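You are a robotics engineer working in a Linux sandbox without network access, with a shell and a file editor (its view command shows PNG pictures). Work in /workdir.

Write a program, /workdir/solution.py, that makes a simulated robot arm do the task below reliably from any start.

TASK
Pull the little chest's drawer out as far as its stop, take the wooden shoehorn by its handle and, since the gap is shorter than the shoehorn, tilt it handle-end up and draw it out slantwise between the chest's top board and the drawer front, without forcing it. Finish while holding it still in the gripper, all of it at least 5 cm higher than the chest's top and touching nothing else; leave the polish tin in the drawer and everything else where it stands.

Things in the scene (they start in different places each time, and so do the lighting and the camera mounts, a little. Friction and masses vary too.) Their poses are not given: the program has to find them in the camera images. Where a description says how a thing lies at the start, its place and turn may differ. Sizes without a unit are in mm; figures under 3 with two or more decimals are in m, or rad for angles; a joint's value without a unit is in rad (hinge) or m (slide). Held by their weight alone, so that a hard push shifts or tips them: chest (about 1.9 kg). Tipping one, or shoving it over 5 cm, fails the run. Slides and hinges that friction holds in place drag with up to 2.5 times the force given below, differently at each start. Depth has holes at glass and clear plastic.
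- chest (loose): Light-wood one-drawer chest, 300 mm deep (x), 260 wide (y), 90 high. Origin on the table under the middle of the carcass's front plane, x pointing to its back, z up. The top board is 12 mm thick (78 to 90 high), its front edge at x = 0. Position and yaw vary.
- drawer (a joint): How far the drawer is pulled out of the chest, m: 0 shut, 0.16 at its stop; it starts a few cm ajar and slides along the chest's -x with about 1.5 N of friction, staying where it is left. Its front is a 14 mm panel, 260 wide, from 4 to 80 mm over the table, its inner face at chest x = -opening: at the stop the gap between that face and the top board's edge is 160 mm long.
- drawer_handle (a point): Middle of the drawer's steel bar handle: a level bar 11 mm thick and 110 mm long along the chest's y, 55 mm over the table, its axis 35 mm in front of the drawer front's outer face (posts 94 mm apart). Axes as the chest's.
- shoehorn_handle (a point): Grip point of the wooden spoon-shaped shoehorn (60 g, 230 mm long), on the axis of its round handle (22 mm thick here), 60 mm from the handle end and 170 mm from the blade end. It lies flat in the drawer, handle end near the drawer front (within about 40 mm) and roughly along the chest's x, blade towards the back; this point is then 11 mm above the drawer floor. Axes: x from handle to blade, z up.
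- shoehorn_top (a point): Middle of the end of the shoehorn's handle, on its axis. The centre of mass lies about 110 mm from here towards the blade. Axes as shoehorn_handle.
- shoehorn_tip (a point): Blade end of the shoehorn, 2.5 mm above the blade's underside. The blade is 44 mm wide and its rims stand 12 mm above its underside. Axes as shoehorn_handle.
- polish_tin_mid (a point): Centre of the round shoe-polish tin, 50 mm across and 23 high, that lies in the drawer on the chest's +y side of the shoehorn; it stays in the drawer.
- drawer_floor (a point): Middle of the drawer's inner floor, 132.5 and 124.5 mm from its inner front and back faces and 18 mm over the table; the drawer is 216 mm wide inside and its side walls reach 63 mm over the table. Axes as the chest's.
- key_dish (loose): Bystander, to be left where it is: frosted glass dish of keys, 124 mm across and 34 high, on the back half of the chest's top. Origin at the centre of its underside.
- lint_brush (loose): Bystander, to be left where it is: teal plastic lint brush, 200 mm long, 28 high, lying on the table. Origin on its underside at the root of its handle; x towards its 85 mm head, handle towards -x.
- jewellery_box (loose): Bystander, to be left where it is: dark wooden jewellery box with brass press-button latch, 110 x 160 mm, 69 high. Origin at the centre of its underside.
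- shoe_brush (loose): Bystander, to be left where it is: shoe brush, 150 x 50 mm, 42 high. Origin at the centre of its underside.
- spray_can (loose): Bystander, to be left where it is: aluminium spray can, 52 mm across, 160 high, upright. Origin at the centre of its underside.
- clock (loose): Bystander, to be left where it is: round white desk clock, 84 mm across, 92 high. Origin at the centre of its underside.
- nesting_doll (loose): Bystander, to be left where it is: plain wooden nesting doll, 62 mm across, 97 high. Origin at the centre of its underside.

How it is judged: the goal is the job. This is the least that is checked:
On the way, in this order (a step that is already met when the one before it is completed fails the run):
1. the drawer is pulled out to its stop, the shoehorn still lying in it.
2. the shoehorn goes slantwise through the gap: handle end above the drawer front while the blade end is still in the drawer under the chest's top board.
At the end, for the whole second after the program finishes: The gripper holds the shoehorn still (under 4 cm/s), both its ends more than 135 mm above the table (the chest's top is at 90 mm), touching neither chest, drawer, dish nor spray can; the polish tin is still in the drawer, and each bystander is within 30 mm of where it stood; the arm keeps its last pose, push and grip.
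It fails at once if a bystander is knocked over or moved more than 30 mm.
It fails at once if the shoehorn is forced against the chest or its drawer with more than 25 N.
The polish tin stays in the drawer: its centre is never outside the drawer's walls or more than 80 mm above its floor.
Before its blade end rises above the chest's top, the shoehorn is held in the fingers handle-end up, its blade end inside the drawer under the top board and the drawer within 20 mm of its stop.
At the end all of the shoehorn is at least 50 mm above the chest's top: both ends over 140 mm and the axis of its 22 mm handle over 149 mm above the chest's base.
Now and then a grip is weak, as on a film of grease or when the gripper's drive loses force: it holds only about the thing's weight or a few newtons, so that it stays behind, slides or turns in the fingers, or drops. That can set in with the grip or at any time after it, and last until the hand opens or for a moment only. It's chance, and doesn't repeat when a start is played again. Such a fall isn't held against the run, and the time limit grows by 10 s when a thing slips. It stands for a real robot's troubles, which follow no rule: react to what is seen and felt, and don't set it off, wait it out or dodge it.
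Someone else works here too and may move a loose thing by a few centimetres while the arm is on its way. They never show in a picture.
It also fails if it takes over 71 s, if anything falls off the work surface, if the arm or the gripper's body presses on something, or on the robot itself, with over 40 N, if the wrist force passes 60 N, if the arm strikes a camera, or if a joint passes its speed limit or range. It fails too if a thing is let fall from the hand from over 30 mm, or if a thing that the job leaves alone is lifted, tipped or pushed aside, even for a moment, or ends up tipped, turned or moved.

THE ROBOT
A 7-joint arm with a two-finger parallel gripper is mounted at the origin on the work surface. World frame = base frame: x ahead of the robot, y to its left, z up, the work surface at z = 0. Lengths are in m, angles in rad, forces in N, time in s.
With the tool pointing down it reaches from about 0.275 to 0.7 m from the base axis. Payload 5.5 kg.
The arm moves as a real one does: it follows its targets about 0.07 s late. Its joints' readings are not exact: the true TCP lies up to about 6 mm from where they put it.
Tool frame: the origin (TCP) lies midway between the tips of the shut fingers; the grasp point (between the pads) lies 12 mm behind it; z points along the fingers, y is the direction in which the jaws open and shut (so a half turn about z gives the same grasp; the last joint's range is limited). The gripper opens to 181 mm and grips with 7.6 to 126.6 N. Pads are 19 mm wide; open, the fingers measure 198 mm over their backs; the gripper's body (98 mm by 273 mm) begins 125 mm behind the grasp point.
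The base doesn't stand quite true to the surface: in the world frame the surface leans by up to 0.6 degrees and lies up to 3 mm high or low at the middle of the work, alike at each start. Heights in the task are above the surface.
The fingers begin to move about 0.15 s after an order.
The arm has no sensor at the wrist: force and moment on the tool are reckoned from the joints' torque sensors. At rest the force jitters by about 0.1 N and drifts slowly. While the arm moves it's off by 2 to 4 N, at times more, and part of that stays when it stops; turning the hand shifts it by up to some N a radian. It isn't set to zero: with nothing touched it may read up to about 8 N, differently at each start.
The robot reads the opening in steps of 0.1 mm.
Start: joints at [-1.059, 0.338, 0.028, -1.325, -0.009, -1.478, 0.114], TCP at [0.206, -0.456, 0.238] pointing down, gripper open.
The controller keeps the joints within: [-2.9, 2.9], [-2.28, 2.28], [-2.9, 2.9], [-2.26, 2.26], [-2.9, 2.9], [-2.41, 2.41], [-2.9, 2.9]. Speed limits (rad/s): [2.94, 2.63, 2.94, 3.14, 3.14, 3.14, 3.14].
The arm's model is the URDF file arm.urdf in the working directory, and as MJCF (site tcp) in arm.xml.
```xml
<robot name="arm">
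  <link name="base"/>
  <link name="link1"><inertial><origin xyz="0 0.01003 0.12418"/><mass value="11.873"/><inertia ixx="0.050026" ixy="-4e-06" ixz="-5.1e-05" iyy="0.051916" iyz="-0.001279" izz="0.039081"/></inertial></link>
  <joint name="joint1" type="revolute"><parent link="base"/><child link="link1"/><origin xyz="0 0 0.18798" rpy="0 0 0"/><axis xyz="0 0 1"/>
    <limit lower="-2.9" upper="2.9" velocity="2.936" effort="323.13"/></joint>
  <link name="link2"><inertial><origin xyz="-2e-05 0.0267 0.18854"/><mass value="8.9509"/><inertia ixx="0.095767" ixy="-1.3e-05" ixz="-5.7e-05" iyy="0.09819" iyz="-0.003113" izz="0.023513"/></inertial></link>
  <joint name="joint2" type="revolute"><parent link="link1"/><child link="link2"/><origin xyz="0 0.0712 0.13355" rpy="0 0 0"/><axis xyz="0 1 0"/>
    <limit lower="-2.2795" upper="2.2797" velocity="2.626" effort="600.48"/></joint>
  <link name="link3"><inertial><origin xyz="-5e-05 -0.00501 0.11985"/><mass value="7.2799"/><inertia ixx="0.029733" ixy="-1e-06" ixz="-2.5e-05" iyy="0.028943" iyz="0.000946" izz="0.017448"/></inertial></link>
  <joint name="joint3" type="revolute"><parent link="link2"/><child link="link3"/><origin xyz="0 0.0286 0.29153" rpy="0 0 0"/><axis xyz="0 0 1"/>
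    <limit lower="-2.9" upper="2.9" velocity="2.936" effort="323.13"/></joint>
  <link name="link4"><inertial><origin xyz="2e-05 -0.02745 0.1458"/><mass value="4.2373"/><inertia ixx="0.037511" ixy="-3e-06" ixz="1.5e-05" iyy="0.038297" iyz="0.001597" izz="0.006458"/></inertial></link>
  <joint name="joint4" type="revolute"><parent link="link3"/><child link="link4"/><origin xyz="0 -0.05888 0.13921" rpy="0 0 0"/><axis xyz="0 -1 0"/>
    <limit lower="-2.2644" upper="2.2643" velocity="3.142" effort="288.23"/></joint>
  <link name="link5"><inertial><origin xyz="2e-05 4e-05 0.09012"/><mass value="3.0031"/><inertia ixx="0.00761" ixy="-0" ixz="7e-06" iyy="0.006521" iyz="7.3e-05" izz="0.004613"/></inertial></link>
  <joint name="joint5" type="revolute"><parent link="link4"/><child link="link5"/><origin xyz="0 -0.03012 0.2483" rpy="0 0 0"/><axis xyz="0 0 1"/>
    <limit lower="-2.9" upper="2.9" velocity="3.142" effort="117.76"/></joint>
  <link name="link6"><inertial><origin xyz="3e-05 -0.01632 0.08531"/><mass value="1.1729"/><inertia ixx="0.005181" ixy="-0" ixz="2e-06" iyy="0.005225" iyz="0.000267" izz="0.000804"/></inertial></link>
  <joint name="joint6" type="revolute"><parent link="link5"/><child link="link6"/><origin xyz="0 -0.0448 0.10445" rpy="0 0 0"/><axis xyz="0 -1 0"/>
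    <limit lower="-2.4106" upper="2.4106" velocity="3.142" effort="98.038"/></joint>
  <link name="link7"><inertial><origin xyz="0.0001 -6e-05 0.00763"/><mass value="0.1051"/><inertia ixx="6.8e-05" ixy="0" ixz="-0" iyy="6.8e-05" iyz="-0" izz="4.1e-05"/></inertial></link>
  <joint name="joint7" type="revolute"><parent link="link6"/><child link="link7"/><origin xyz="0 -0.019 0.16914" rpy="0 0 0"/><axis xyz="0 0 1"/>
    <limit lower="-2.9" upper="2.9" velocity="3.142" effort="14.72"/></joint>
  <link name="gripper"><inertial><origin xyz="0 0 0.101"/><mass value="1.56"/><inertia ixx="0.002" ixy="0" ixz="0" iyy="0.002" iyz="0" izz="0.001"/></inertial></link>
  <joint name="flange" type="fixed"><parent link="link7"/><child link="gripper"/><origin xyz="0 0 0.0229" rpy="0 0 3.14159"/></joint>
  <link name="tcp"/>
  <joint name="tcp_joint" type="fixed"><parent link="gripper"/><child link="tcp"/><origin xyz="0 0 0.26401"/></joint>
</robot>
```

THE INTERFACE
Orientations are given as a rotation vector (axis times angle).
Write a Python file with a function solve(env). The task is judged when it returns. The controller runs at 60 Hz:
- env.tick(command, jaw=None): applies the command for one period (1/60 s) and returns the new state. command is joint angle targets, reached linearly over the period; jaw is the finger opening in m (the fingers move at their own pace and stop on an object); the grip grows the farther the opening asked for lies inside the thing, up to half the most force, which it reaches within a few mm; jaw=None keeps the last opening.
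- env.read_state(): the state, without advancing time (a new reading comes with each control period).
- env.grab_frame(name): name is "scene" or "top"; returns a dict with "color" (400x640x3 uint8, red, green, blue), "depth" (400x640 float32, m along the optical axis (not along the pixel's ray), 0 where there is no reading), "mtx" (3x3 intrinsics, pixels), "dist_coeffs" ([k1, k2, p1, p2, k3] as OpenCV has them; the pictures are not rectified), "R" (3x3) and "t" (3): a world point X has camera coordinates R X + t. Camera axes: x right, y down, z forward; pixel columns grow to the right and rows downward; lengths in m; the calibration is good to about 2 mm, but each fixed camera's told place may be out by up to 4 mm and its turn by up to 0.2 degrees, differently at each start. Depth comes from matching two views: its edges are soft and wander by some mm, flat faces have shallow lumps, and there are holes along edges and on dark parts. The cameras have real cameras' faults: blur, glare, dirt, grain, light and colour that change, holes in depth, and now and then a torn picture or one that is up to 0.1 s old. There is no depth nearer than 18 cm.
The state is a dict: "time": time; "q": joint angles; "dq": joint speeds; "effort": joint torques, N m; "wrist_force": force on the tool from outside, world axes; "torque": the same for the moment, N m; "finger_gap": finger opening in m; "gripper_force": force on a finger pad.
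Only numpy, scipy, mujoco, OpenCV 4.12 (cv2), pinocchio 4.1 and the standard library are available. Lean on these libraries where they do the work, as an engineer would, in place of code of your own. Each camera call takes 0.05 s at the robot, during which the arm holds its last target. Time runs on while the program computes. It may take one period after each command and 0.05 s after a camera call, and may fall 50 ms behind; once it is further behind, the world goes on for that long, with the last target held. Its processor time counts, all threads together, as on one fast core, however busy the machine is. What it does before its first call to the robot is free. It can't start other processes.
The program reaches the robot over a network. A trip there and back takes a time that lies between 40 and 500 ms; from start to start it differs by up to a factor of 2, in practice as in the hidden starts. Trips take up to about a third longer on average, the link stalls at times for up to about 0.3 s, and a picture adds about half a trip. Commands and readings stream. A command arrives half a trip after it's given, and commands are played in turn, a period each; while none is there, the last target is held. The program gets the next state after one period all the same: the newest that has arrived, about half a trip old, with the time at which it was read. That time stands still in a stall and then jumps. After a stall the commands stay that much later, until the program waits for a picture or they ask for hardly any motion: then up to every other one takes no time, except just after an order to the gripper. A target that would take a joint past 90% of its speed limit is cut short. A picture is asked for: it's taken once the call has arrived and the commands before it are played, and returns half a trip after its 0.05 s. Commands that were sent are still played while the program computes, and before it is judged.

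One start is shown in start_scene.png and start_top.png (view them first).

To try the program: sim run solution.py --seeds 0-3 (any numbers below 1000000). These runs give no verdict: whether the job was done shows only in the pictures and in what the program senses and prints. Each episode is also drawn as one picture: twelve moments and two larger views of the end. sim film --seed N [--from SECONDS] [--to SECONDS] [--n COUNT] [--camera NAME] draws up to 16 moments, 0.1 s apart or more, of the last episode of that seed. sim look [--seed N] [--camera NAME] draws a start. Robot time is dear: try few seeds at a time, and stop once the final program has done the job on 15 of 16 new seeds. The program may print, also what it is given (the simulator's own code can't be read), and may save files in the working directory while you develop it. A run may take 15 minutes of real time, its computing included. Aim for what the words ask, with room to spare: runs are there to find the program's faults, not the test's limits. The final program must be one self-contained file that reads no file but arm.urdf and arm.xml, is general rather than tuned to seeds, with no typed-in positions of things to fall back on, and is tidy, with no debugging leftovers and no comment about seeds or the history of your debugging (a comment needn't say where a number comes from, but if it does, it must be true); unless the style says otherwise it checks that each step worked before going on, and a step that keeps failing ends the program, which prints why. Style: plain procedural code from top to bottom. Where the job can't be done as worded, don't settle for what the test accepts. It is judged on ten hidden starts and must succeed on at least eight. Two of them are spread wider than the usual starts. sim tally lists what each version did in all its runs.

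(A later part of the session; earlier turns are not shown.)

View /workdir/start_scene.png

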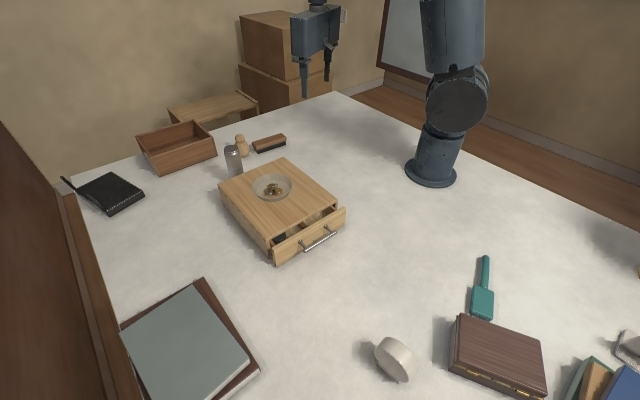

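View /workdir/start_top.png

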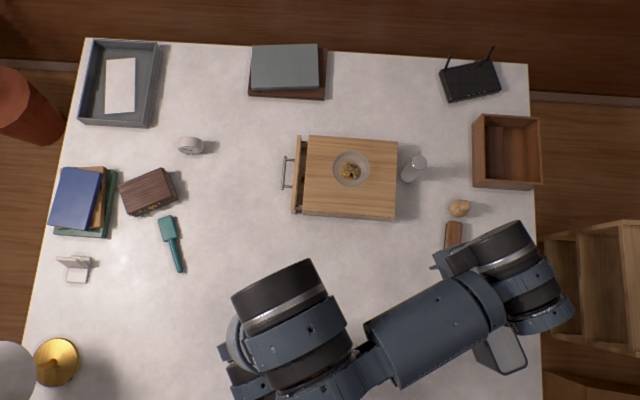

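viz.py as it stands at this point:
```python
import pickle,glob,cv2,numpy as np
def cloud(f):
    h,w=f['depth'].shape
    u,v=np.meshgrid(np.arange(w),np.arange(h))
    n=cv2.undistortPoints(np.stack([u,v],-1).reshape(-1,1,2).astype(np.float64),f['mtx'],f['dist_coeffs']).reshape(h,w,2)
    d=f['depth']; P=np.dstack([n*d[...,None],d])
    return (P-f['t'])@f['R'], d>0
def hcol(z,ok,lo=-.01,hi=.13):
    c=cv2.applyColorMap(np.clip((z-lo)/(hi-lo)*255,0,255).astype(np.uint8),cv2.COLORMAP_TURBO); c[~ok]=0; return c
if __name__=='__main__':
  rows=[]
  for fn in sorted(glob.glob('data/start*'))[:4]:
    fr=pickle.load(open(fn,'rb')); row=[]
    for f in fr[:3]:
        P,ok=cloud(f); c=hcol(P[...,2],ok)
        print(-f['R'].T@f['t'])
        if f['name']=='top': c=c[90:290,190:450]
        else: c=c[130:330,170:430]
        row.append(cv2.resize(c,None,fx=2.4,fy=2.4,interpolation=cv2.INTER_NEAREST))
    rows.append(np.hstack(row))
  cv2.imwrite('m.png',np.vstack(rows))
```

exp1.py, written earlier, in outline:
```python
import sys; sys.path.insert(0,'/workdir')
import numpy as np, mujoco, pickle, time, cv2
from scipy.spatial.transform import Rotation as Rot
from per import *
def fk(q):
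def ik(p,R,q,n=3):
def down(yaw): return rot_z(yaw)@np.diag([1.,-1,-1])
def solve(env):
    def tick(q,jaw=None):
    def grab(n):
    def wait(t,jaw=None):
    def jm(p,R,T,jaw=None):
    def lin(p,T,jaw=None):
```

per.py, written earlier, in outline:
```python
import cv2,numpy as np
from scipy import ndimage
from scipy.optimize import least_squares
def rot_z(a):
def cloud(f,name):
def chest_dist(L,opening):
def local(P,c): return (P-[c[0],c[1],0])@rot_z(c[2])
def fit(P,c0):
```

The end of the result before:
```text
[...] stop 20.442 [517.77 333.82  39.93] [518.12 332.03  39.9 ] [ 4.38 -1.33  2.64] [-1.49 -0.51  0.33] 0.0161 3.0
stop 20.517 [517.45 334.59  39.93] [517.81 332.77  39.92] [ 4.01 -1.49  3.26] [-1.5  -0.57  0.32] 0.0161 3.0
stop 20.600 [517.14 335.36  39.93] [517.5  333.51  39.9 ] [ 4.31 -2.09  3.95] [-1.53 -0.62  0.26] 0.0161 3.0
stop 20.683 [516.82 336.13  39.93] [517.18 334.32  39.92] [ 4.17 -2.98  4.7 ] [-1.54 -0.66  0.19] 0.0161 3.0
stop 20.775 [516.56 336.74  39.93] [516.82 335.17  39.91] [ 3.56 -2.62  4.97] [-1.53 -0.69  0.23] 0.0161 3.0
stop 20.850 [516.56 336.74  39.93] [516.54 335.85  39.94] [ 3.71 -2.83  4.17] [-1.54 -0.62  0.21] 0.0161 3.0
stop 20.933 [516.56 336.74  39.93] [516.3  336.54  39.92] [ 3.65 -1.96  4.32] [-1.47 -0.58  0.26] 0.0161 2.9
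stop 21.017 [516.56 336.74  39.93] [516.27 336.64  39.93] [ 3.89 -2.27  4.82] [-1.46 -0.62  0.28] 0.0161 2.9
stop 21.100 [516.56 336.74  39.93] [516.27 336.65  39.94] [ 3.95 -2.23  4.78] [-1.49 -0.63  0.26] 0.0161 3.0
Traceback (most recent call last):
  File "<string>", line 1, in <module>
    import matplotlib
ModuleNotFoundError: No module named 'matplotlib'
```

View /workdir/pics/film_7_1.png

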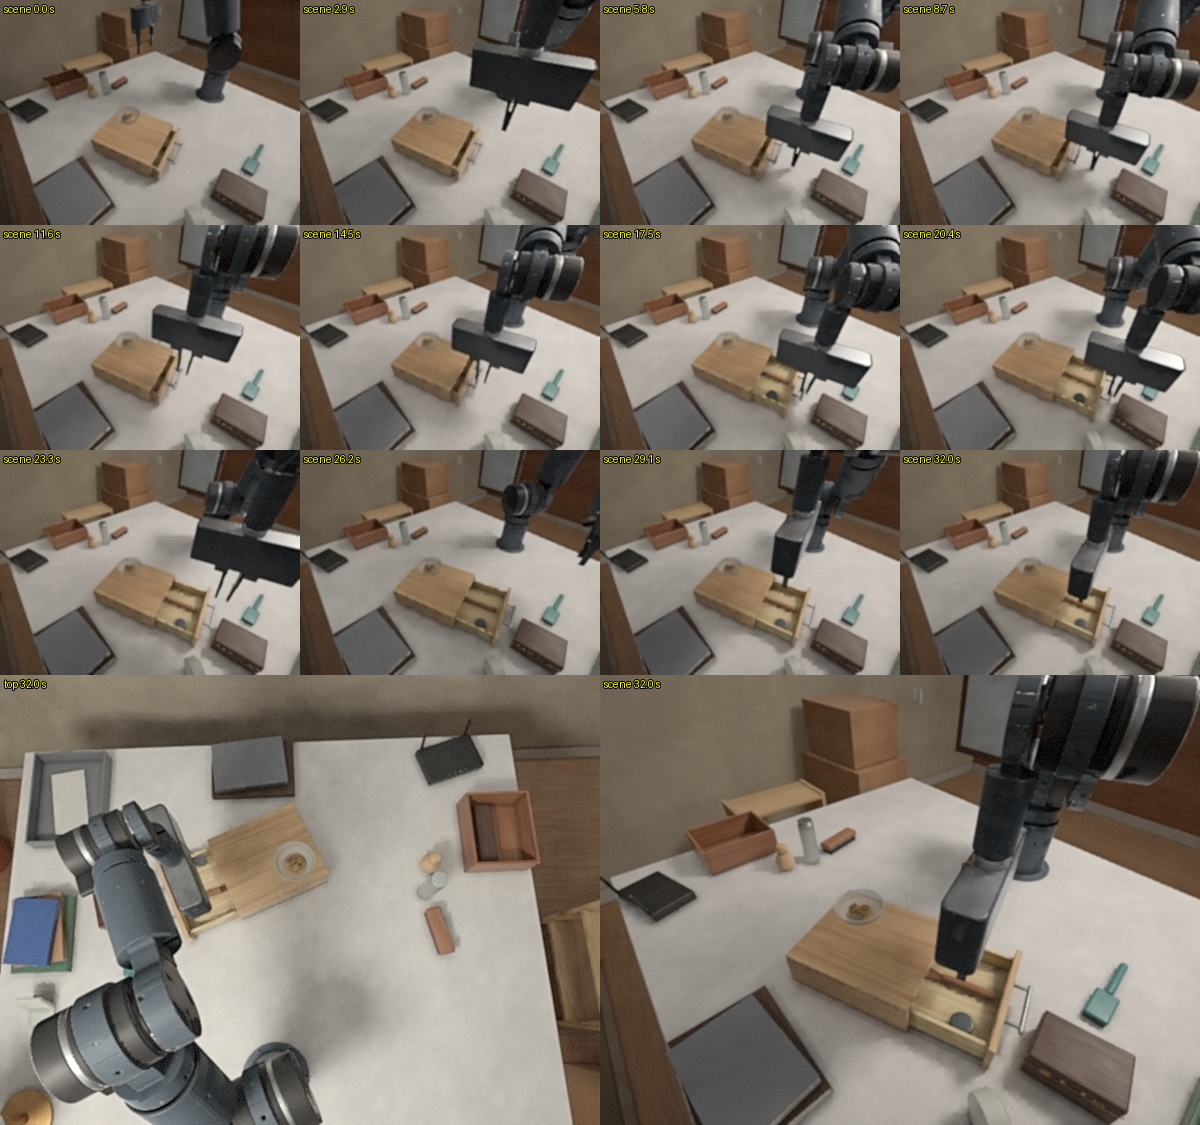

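```bash
cd /workdir; cat > v2.py <<'E'
import pickle,numpy as np,sys,cv2
from viz import cloud,hcol
from exp1 import fk
rows=[]
for fn in sys.argv[1:]:
    log,fr=pickle.load(open(fn,'rb'))
    print([(i,f['name'],f['tag']) for i,f in enumerate(fr)])
    sel=[5,7,12,13,15,16,19,21]
    cs=[];ds=[]
    for i in sel:
        f=fr[i]; p=fk(fr[5]['state']['q'])[0]+[0,0,.05]
        x=f['mtx']@(f['R']@p+f['t']); u,v=(x[:2]/x[2]).astype(int)
        r=80 if f['name']=='scene' else 60
        P,ok=cloud(f); c=hcol(P[...,2],ok,-.01,.11)
        cr=lambda a: cv2.resize(a[v-r:v+r,u-r:u+r],(480,480),interpolation=cv2.INTER_NEAREST)
        cs.append(cr(f['color'][...,::-1])); ds.append(cr(c))
    cv2.imwrite(fn[5:-4]+'.png',np.vstack([np.hstack(cs[:4]),np.hstack(ds[:4]),np.hstack(cs[4:]),np.hstack(ds[4:])]))
E
python3 v2.py data/exp*
```

View /workdir/exp_4743.png

View /workdir/exp_6547.png

```text
[(0, 'top', ''), (1, 'scene', ''), (2, 'scene', 'high'), (3, 'top', 'high'), (4, 'scene', 'high'), (5, 'scene', 'up'), (6, 'top', 'up'), (7, 'scene', 'hover'), (8, 'scene', 'hover'), (9, 'top', 'hover'), (10, 'scene', 'hover'), (11, 'scene', 'desc'), (12, 'scene', 'stop'), (13, 'scene', 'out'), (14, 'top', 'out'), (15, 'scene', 'park'), (16, 'top', 'park'), (17, 'scene', 'park'), (18, 'top', 'park'), (19, 'scene', 'over'), (20, 'top', 'over'), (21, 'scene', 'over'), (22, 'top', 'over')]
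[(0, 'top', ''), (1, 'scene', ''), (2, 'scene', 'high'), (3, 'top', 'high'), (4, 'scene', 'high'), (5, 'scene', 'up'), (6, 'top', 'up'), (7, 'scene', 'hover'), (8, 'scene', 'hover'), (9, 'top', 'hover'), (10, 'scene', 'hover'), (11, 'scene', 'desc'), (12, 'scene', 'stop'), (13, 'scene', 'out'), (14, 'top', 'out'), (15, 'scene', 'park'), (16, 'top', 'park'), (17, 'scene', 'park'), (18, 'top', 'park'), (19, 'scene', 'over'), (20, 'top', 'over'), (21, 'scene', 'over'), (22, 'top', 'over')]
```

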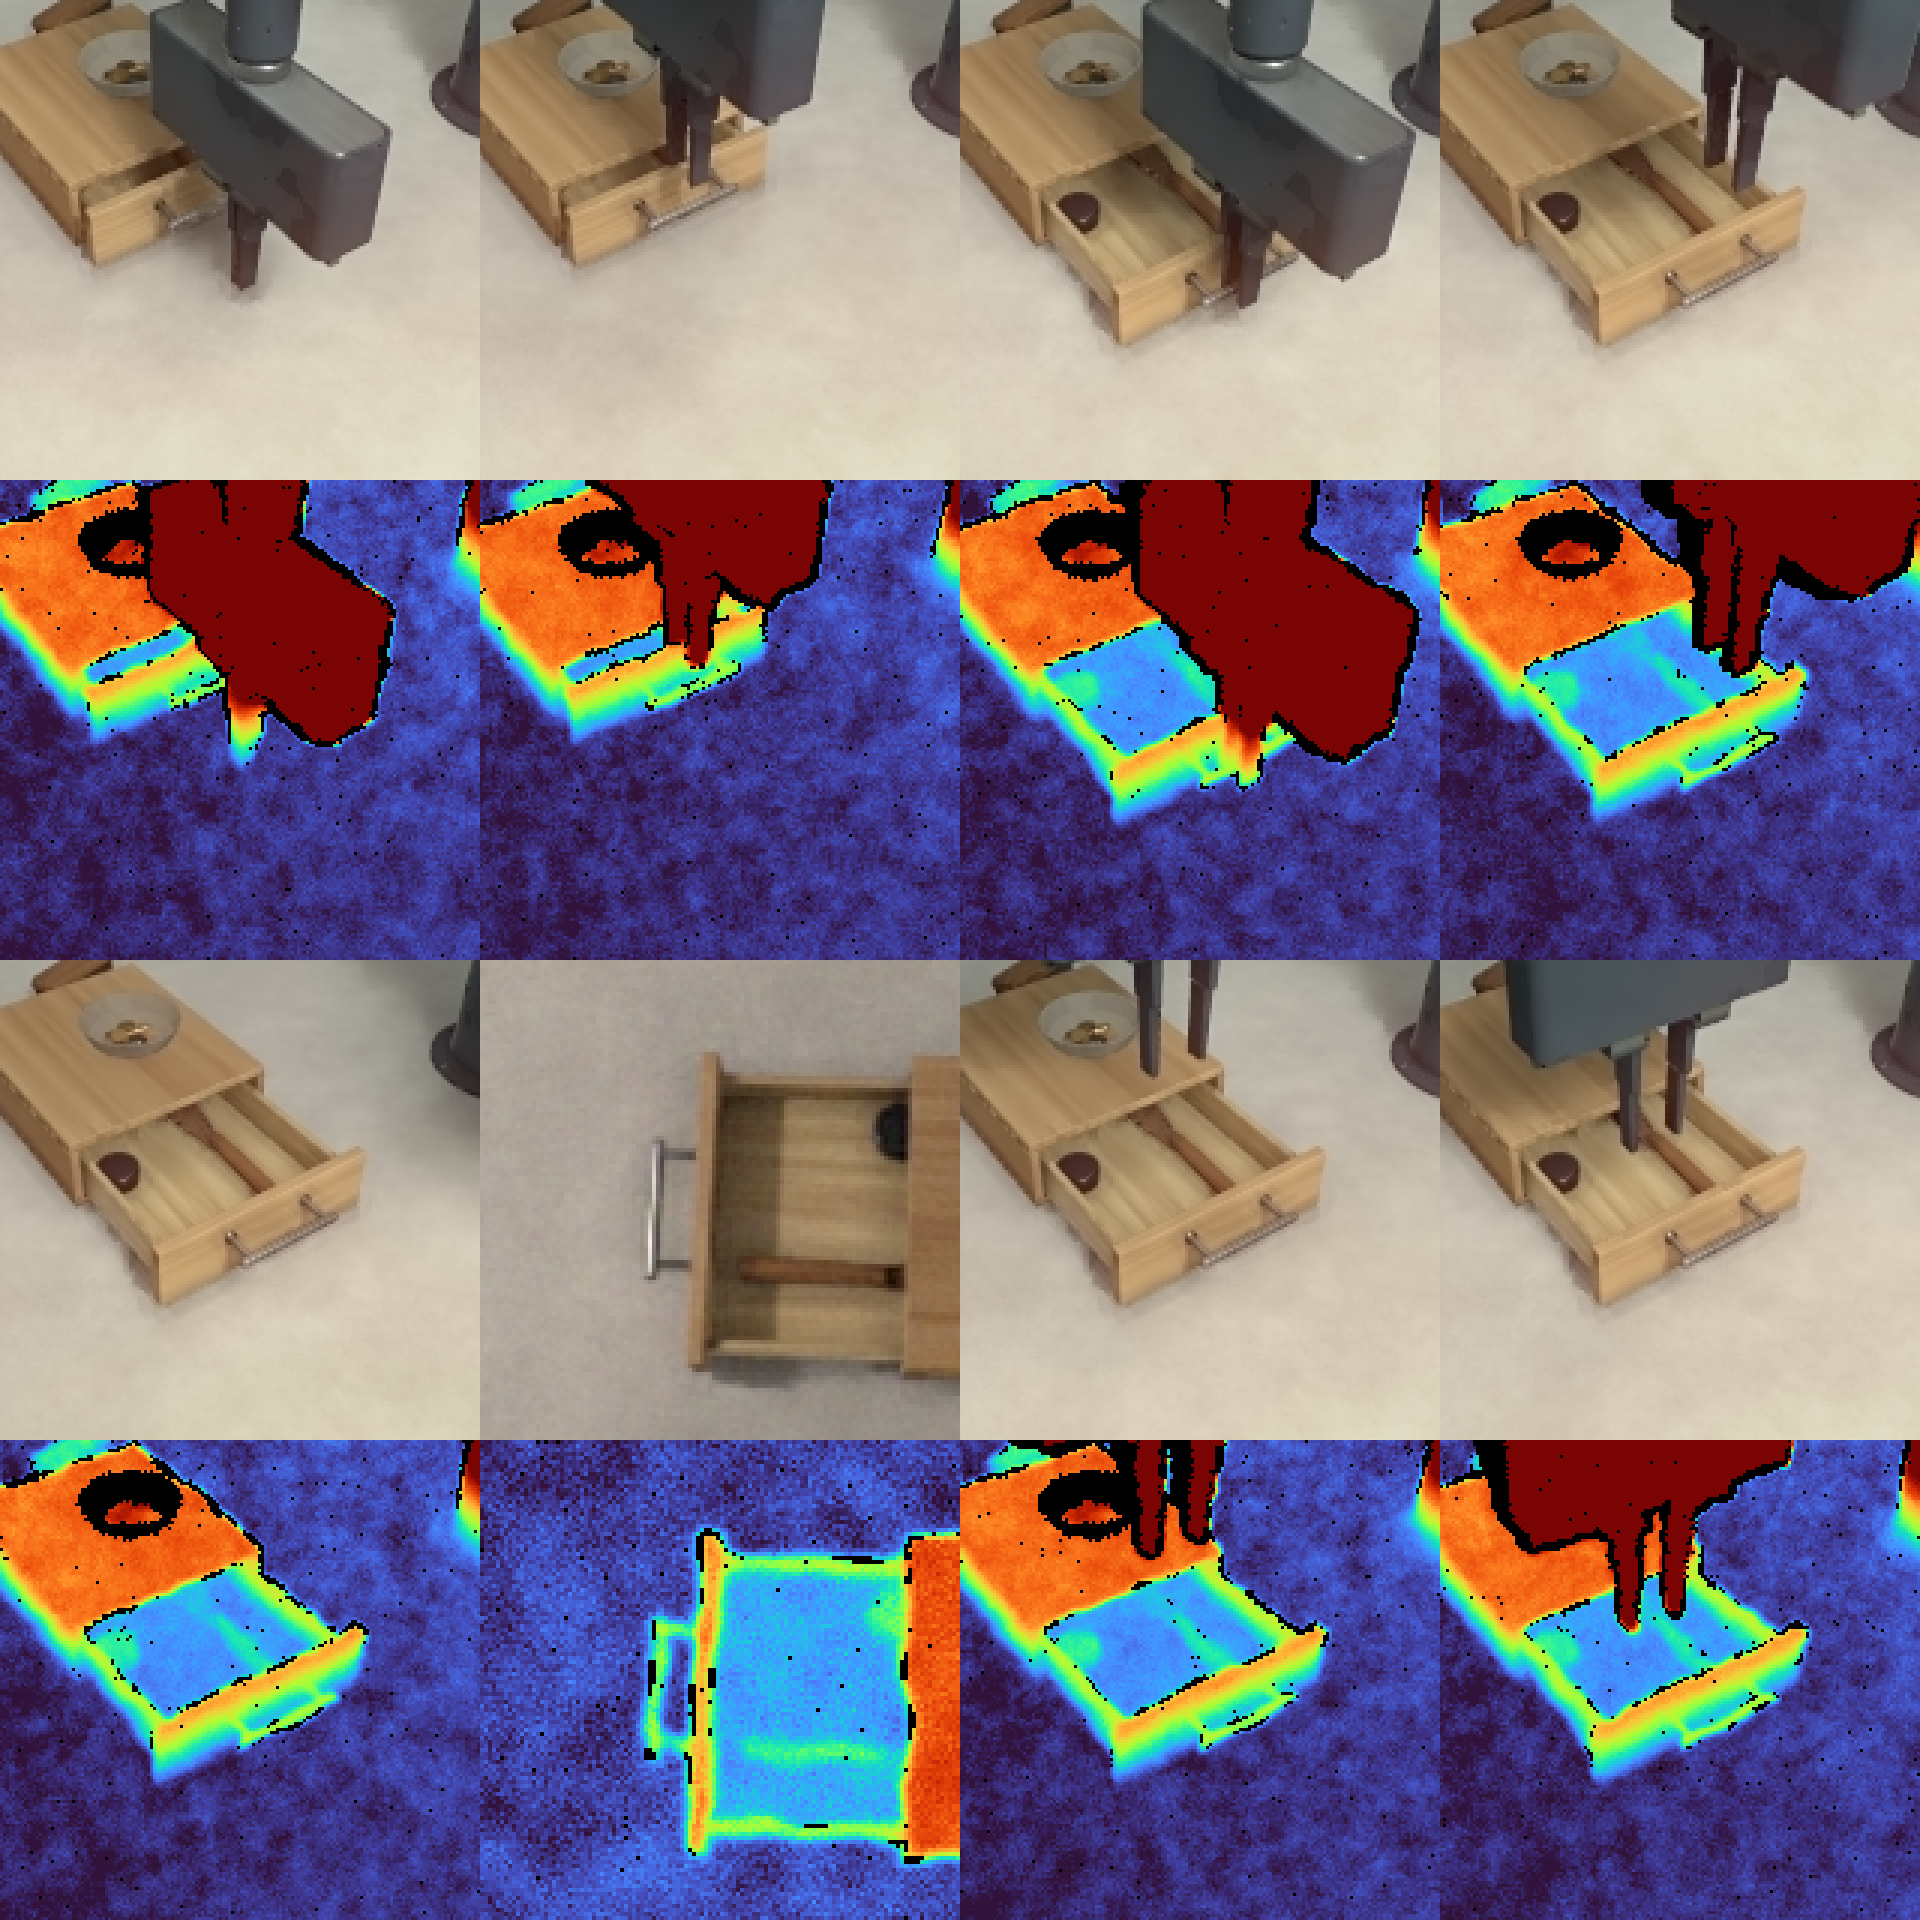

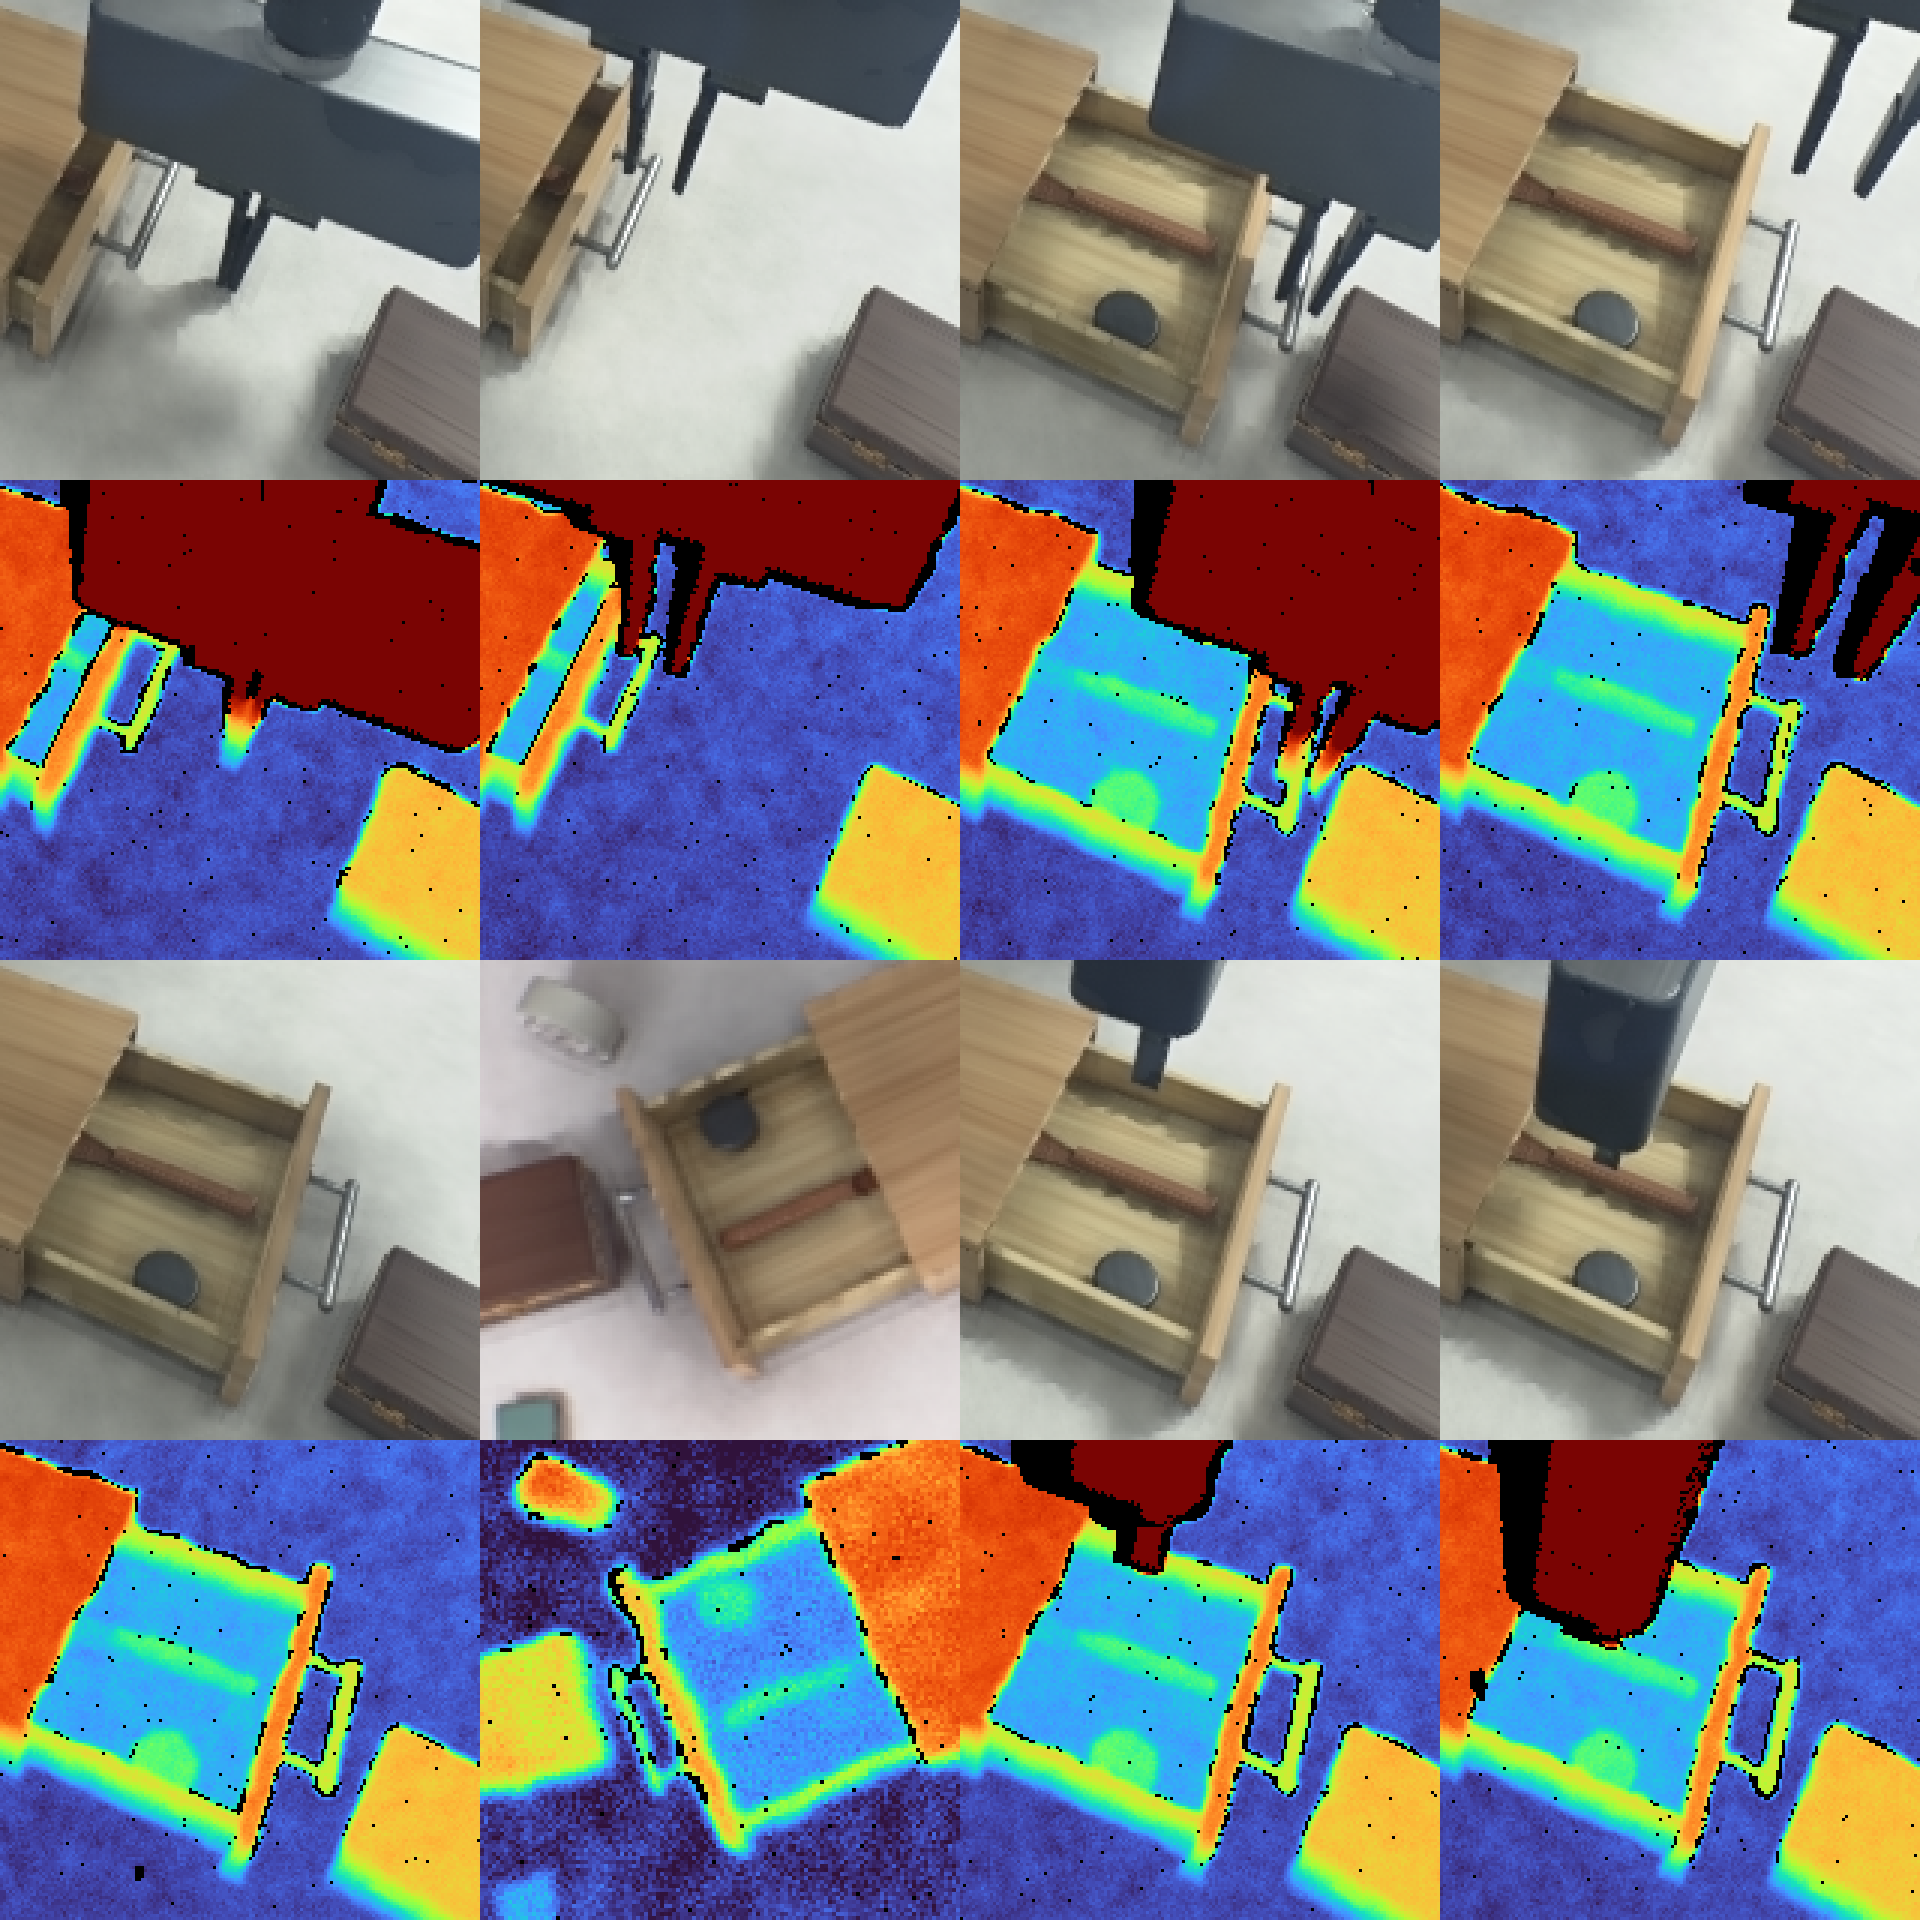

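```bash
cd /workdir; cat > v3.py <<'E'
import pickle,numpy as np,sys,cv2
import per
from exp1 import fk
rows=[]
for fn in sys.argv[1:]:
    log,fr=pickle.load(open(fn,'rb')); per.RAYS.clear()
    img=np.zeros((900,1800,3),np.uint8)
    for g in range(0,1800,30): img[:,g]=40
    for g in range(0,900,30): img[g]=40
    for i,col in ((5,(0,0,255)),(7,(0,255,0)),(13,(255,150,0)),(21,(0,255,255))):
        f=fr[i]; p,R=fk(f['state']['q']); P,_=per.cloud(f,'scene')
        print(i,f['state']['finger_gap'],R.T@(-f['R'].T@f['t']-p))
        L=(P-p)@R*1000; L=L[(abs(L[:,0])<70)&(abs(L[:,1])<150)&(L[:,2]<5)&(L[:,2]>-270)&(P[:,2]>(.1 if i>5 else .015))]
        for a,b,u0,v0,k in ((1,2,450,840,L[:,2]<9),(0,2,1140,840,L[:,2]<9),(0,1,1590,450,(L[:,2]<-150)&(L[:,2]>-230))):
            img[(v0+3*L[k,b]).astype(int).clip(0,899),(u0+3*L[k,a]).astype(int).clip(0,1799)]=col
    rows.append(cv2.dilate(img,np.ones((2,2),np.uint8)))
cv2.imwrite('m.png',np.vstack(rows))
E
python3 v3.py data/exp*
```

View /workdir/m.png

```text
5 0.0005 [ 0.41014538 -0.49327231 -0.66889738]
7 0.03 [ 0.40995296 -0.5612707  -0.56324726]
13 0.03 [ 0.40896212 -0.44044548 -0.48480629]
21 0.045 [ 0.55235184  0.40854769 -0.56586679]
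5 0.0005 [ 0.43229357  0.00704653 -0.64759488]
7 0.03 [ 0.43247533 -0.05378629 -0.54286308]
13 0.03 [ 0.43206532  0.07859339 -0.46323662]
21 0.045 [ 0.05188548  0.43209254 -0.54266027]
```

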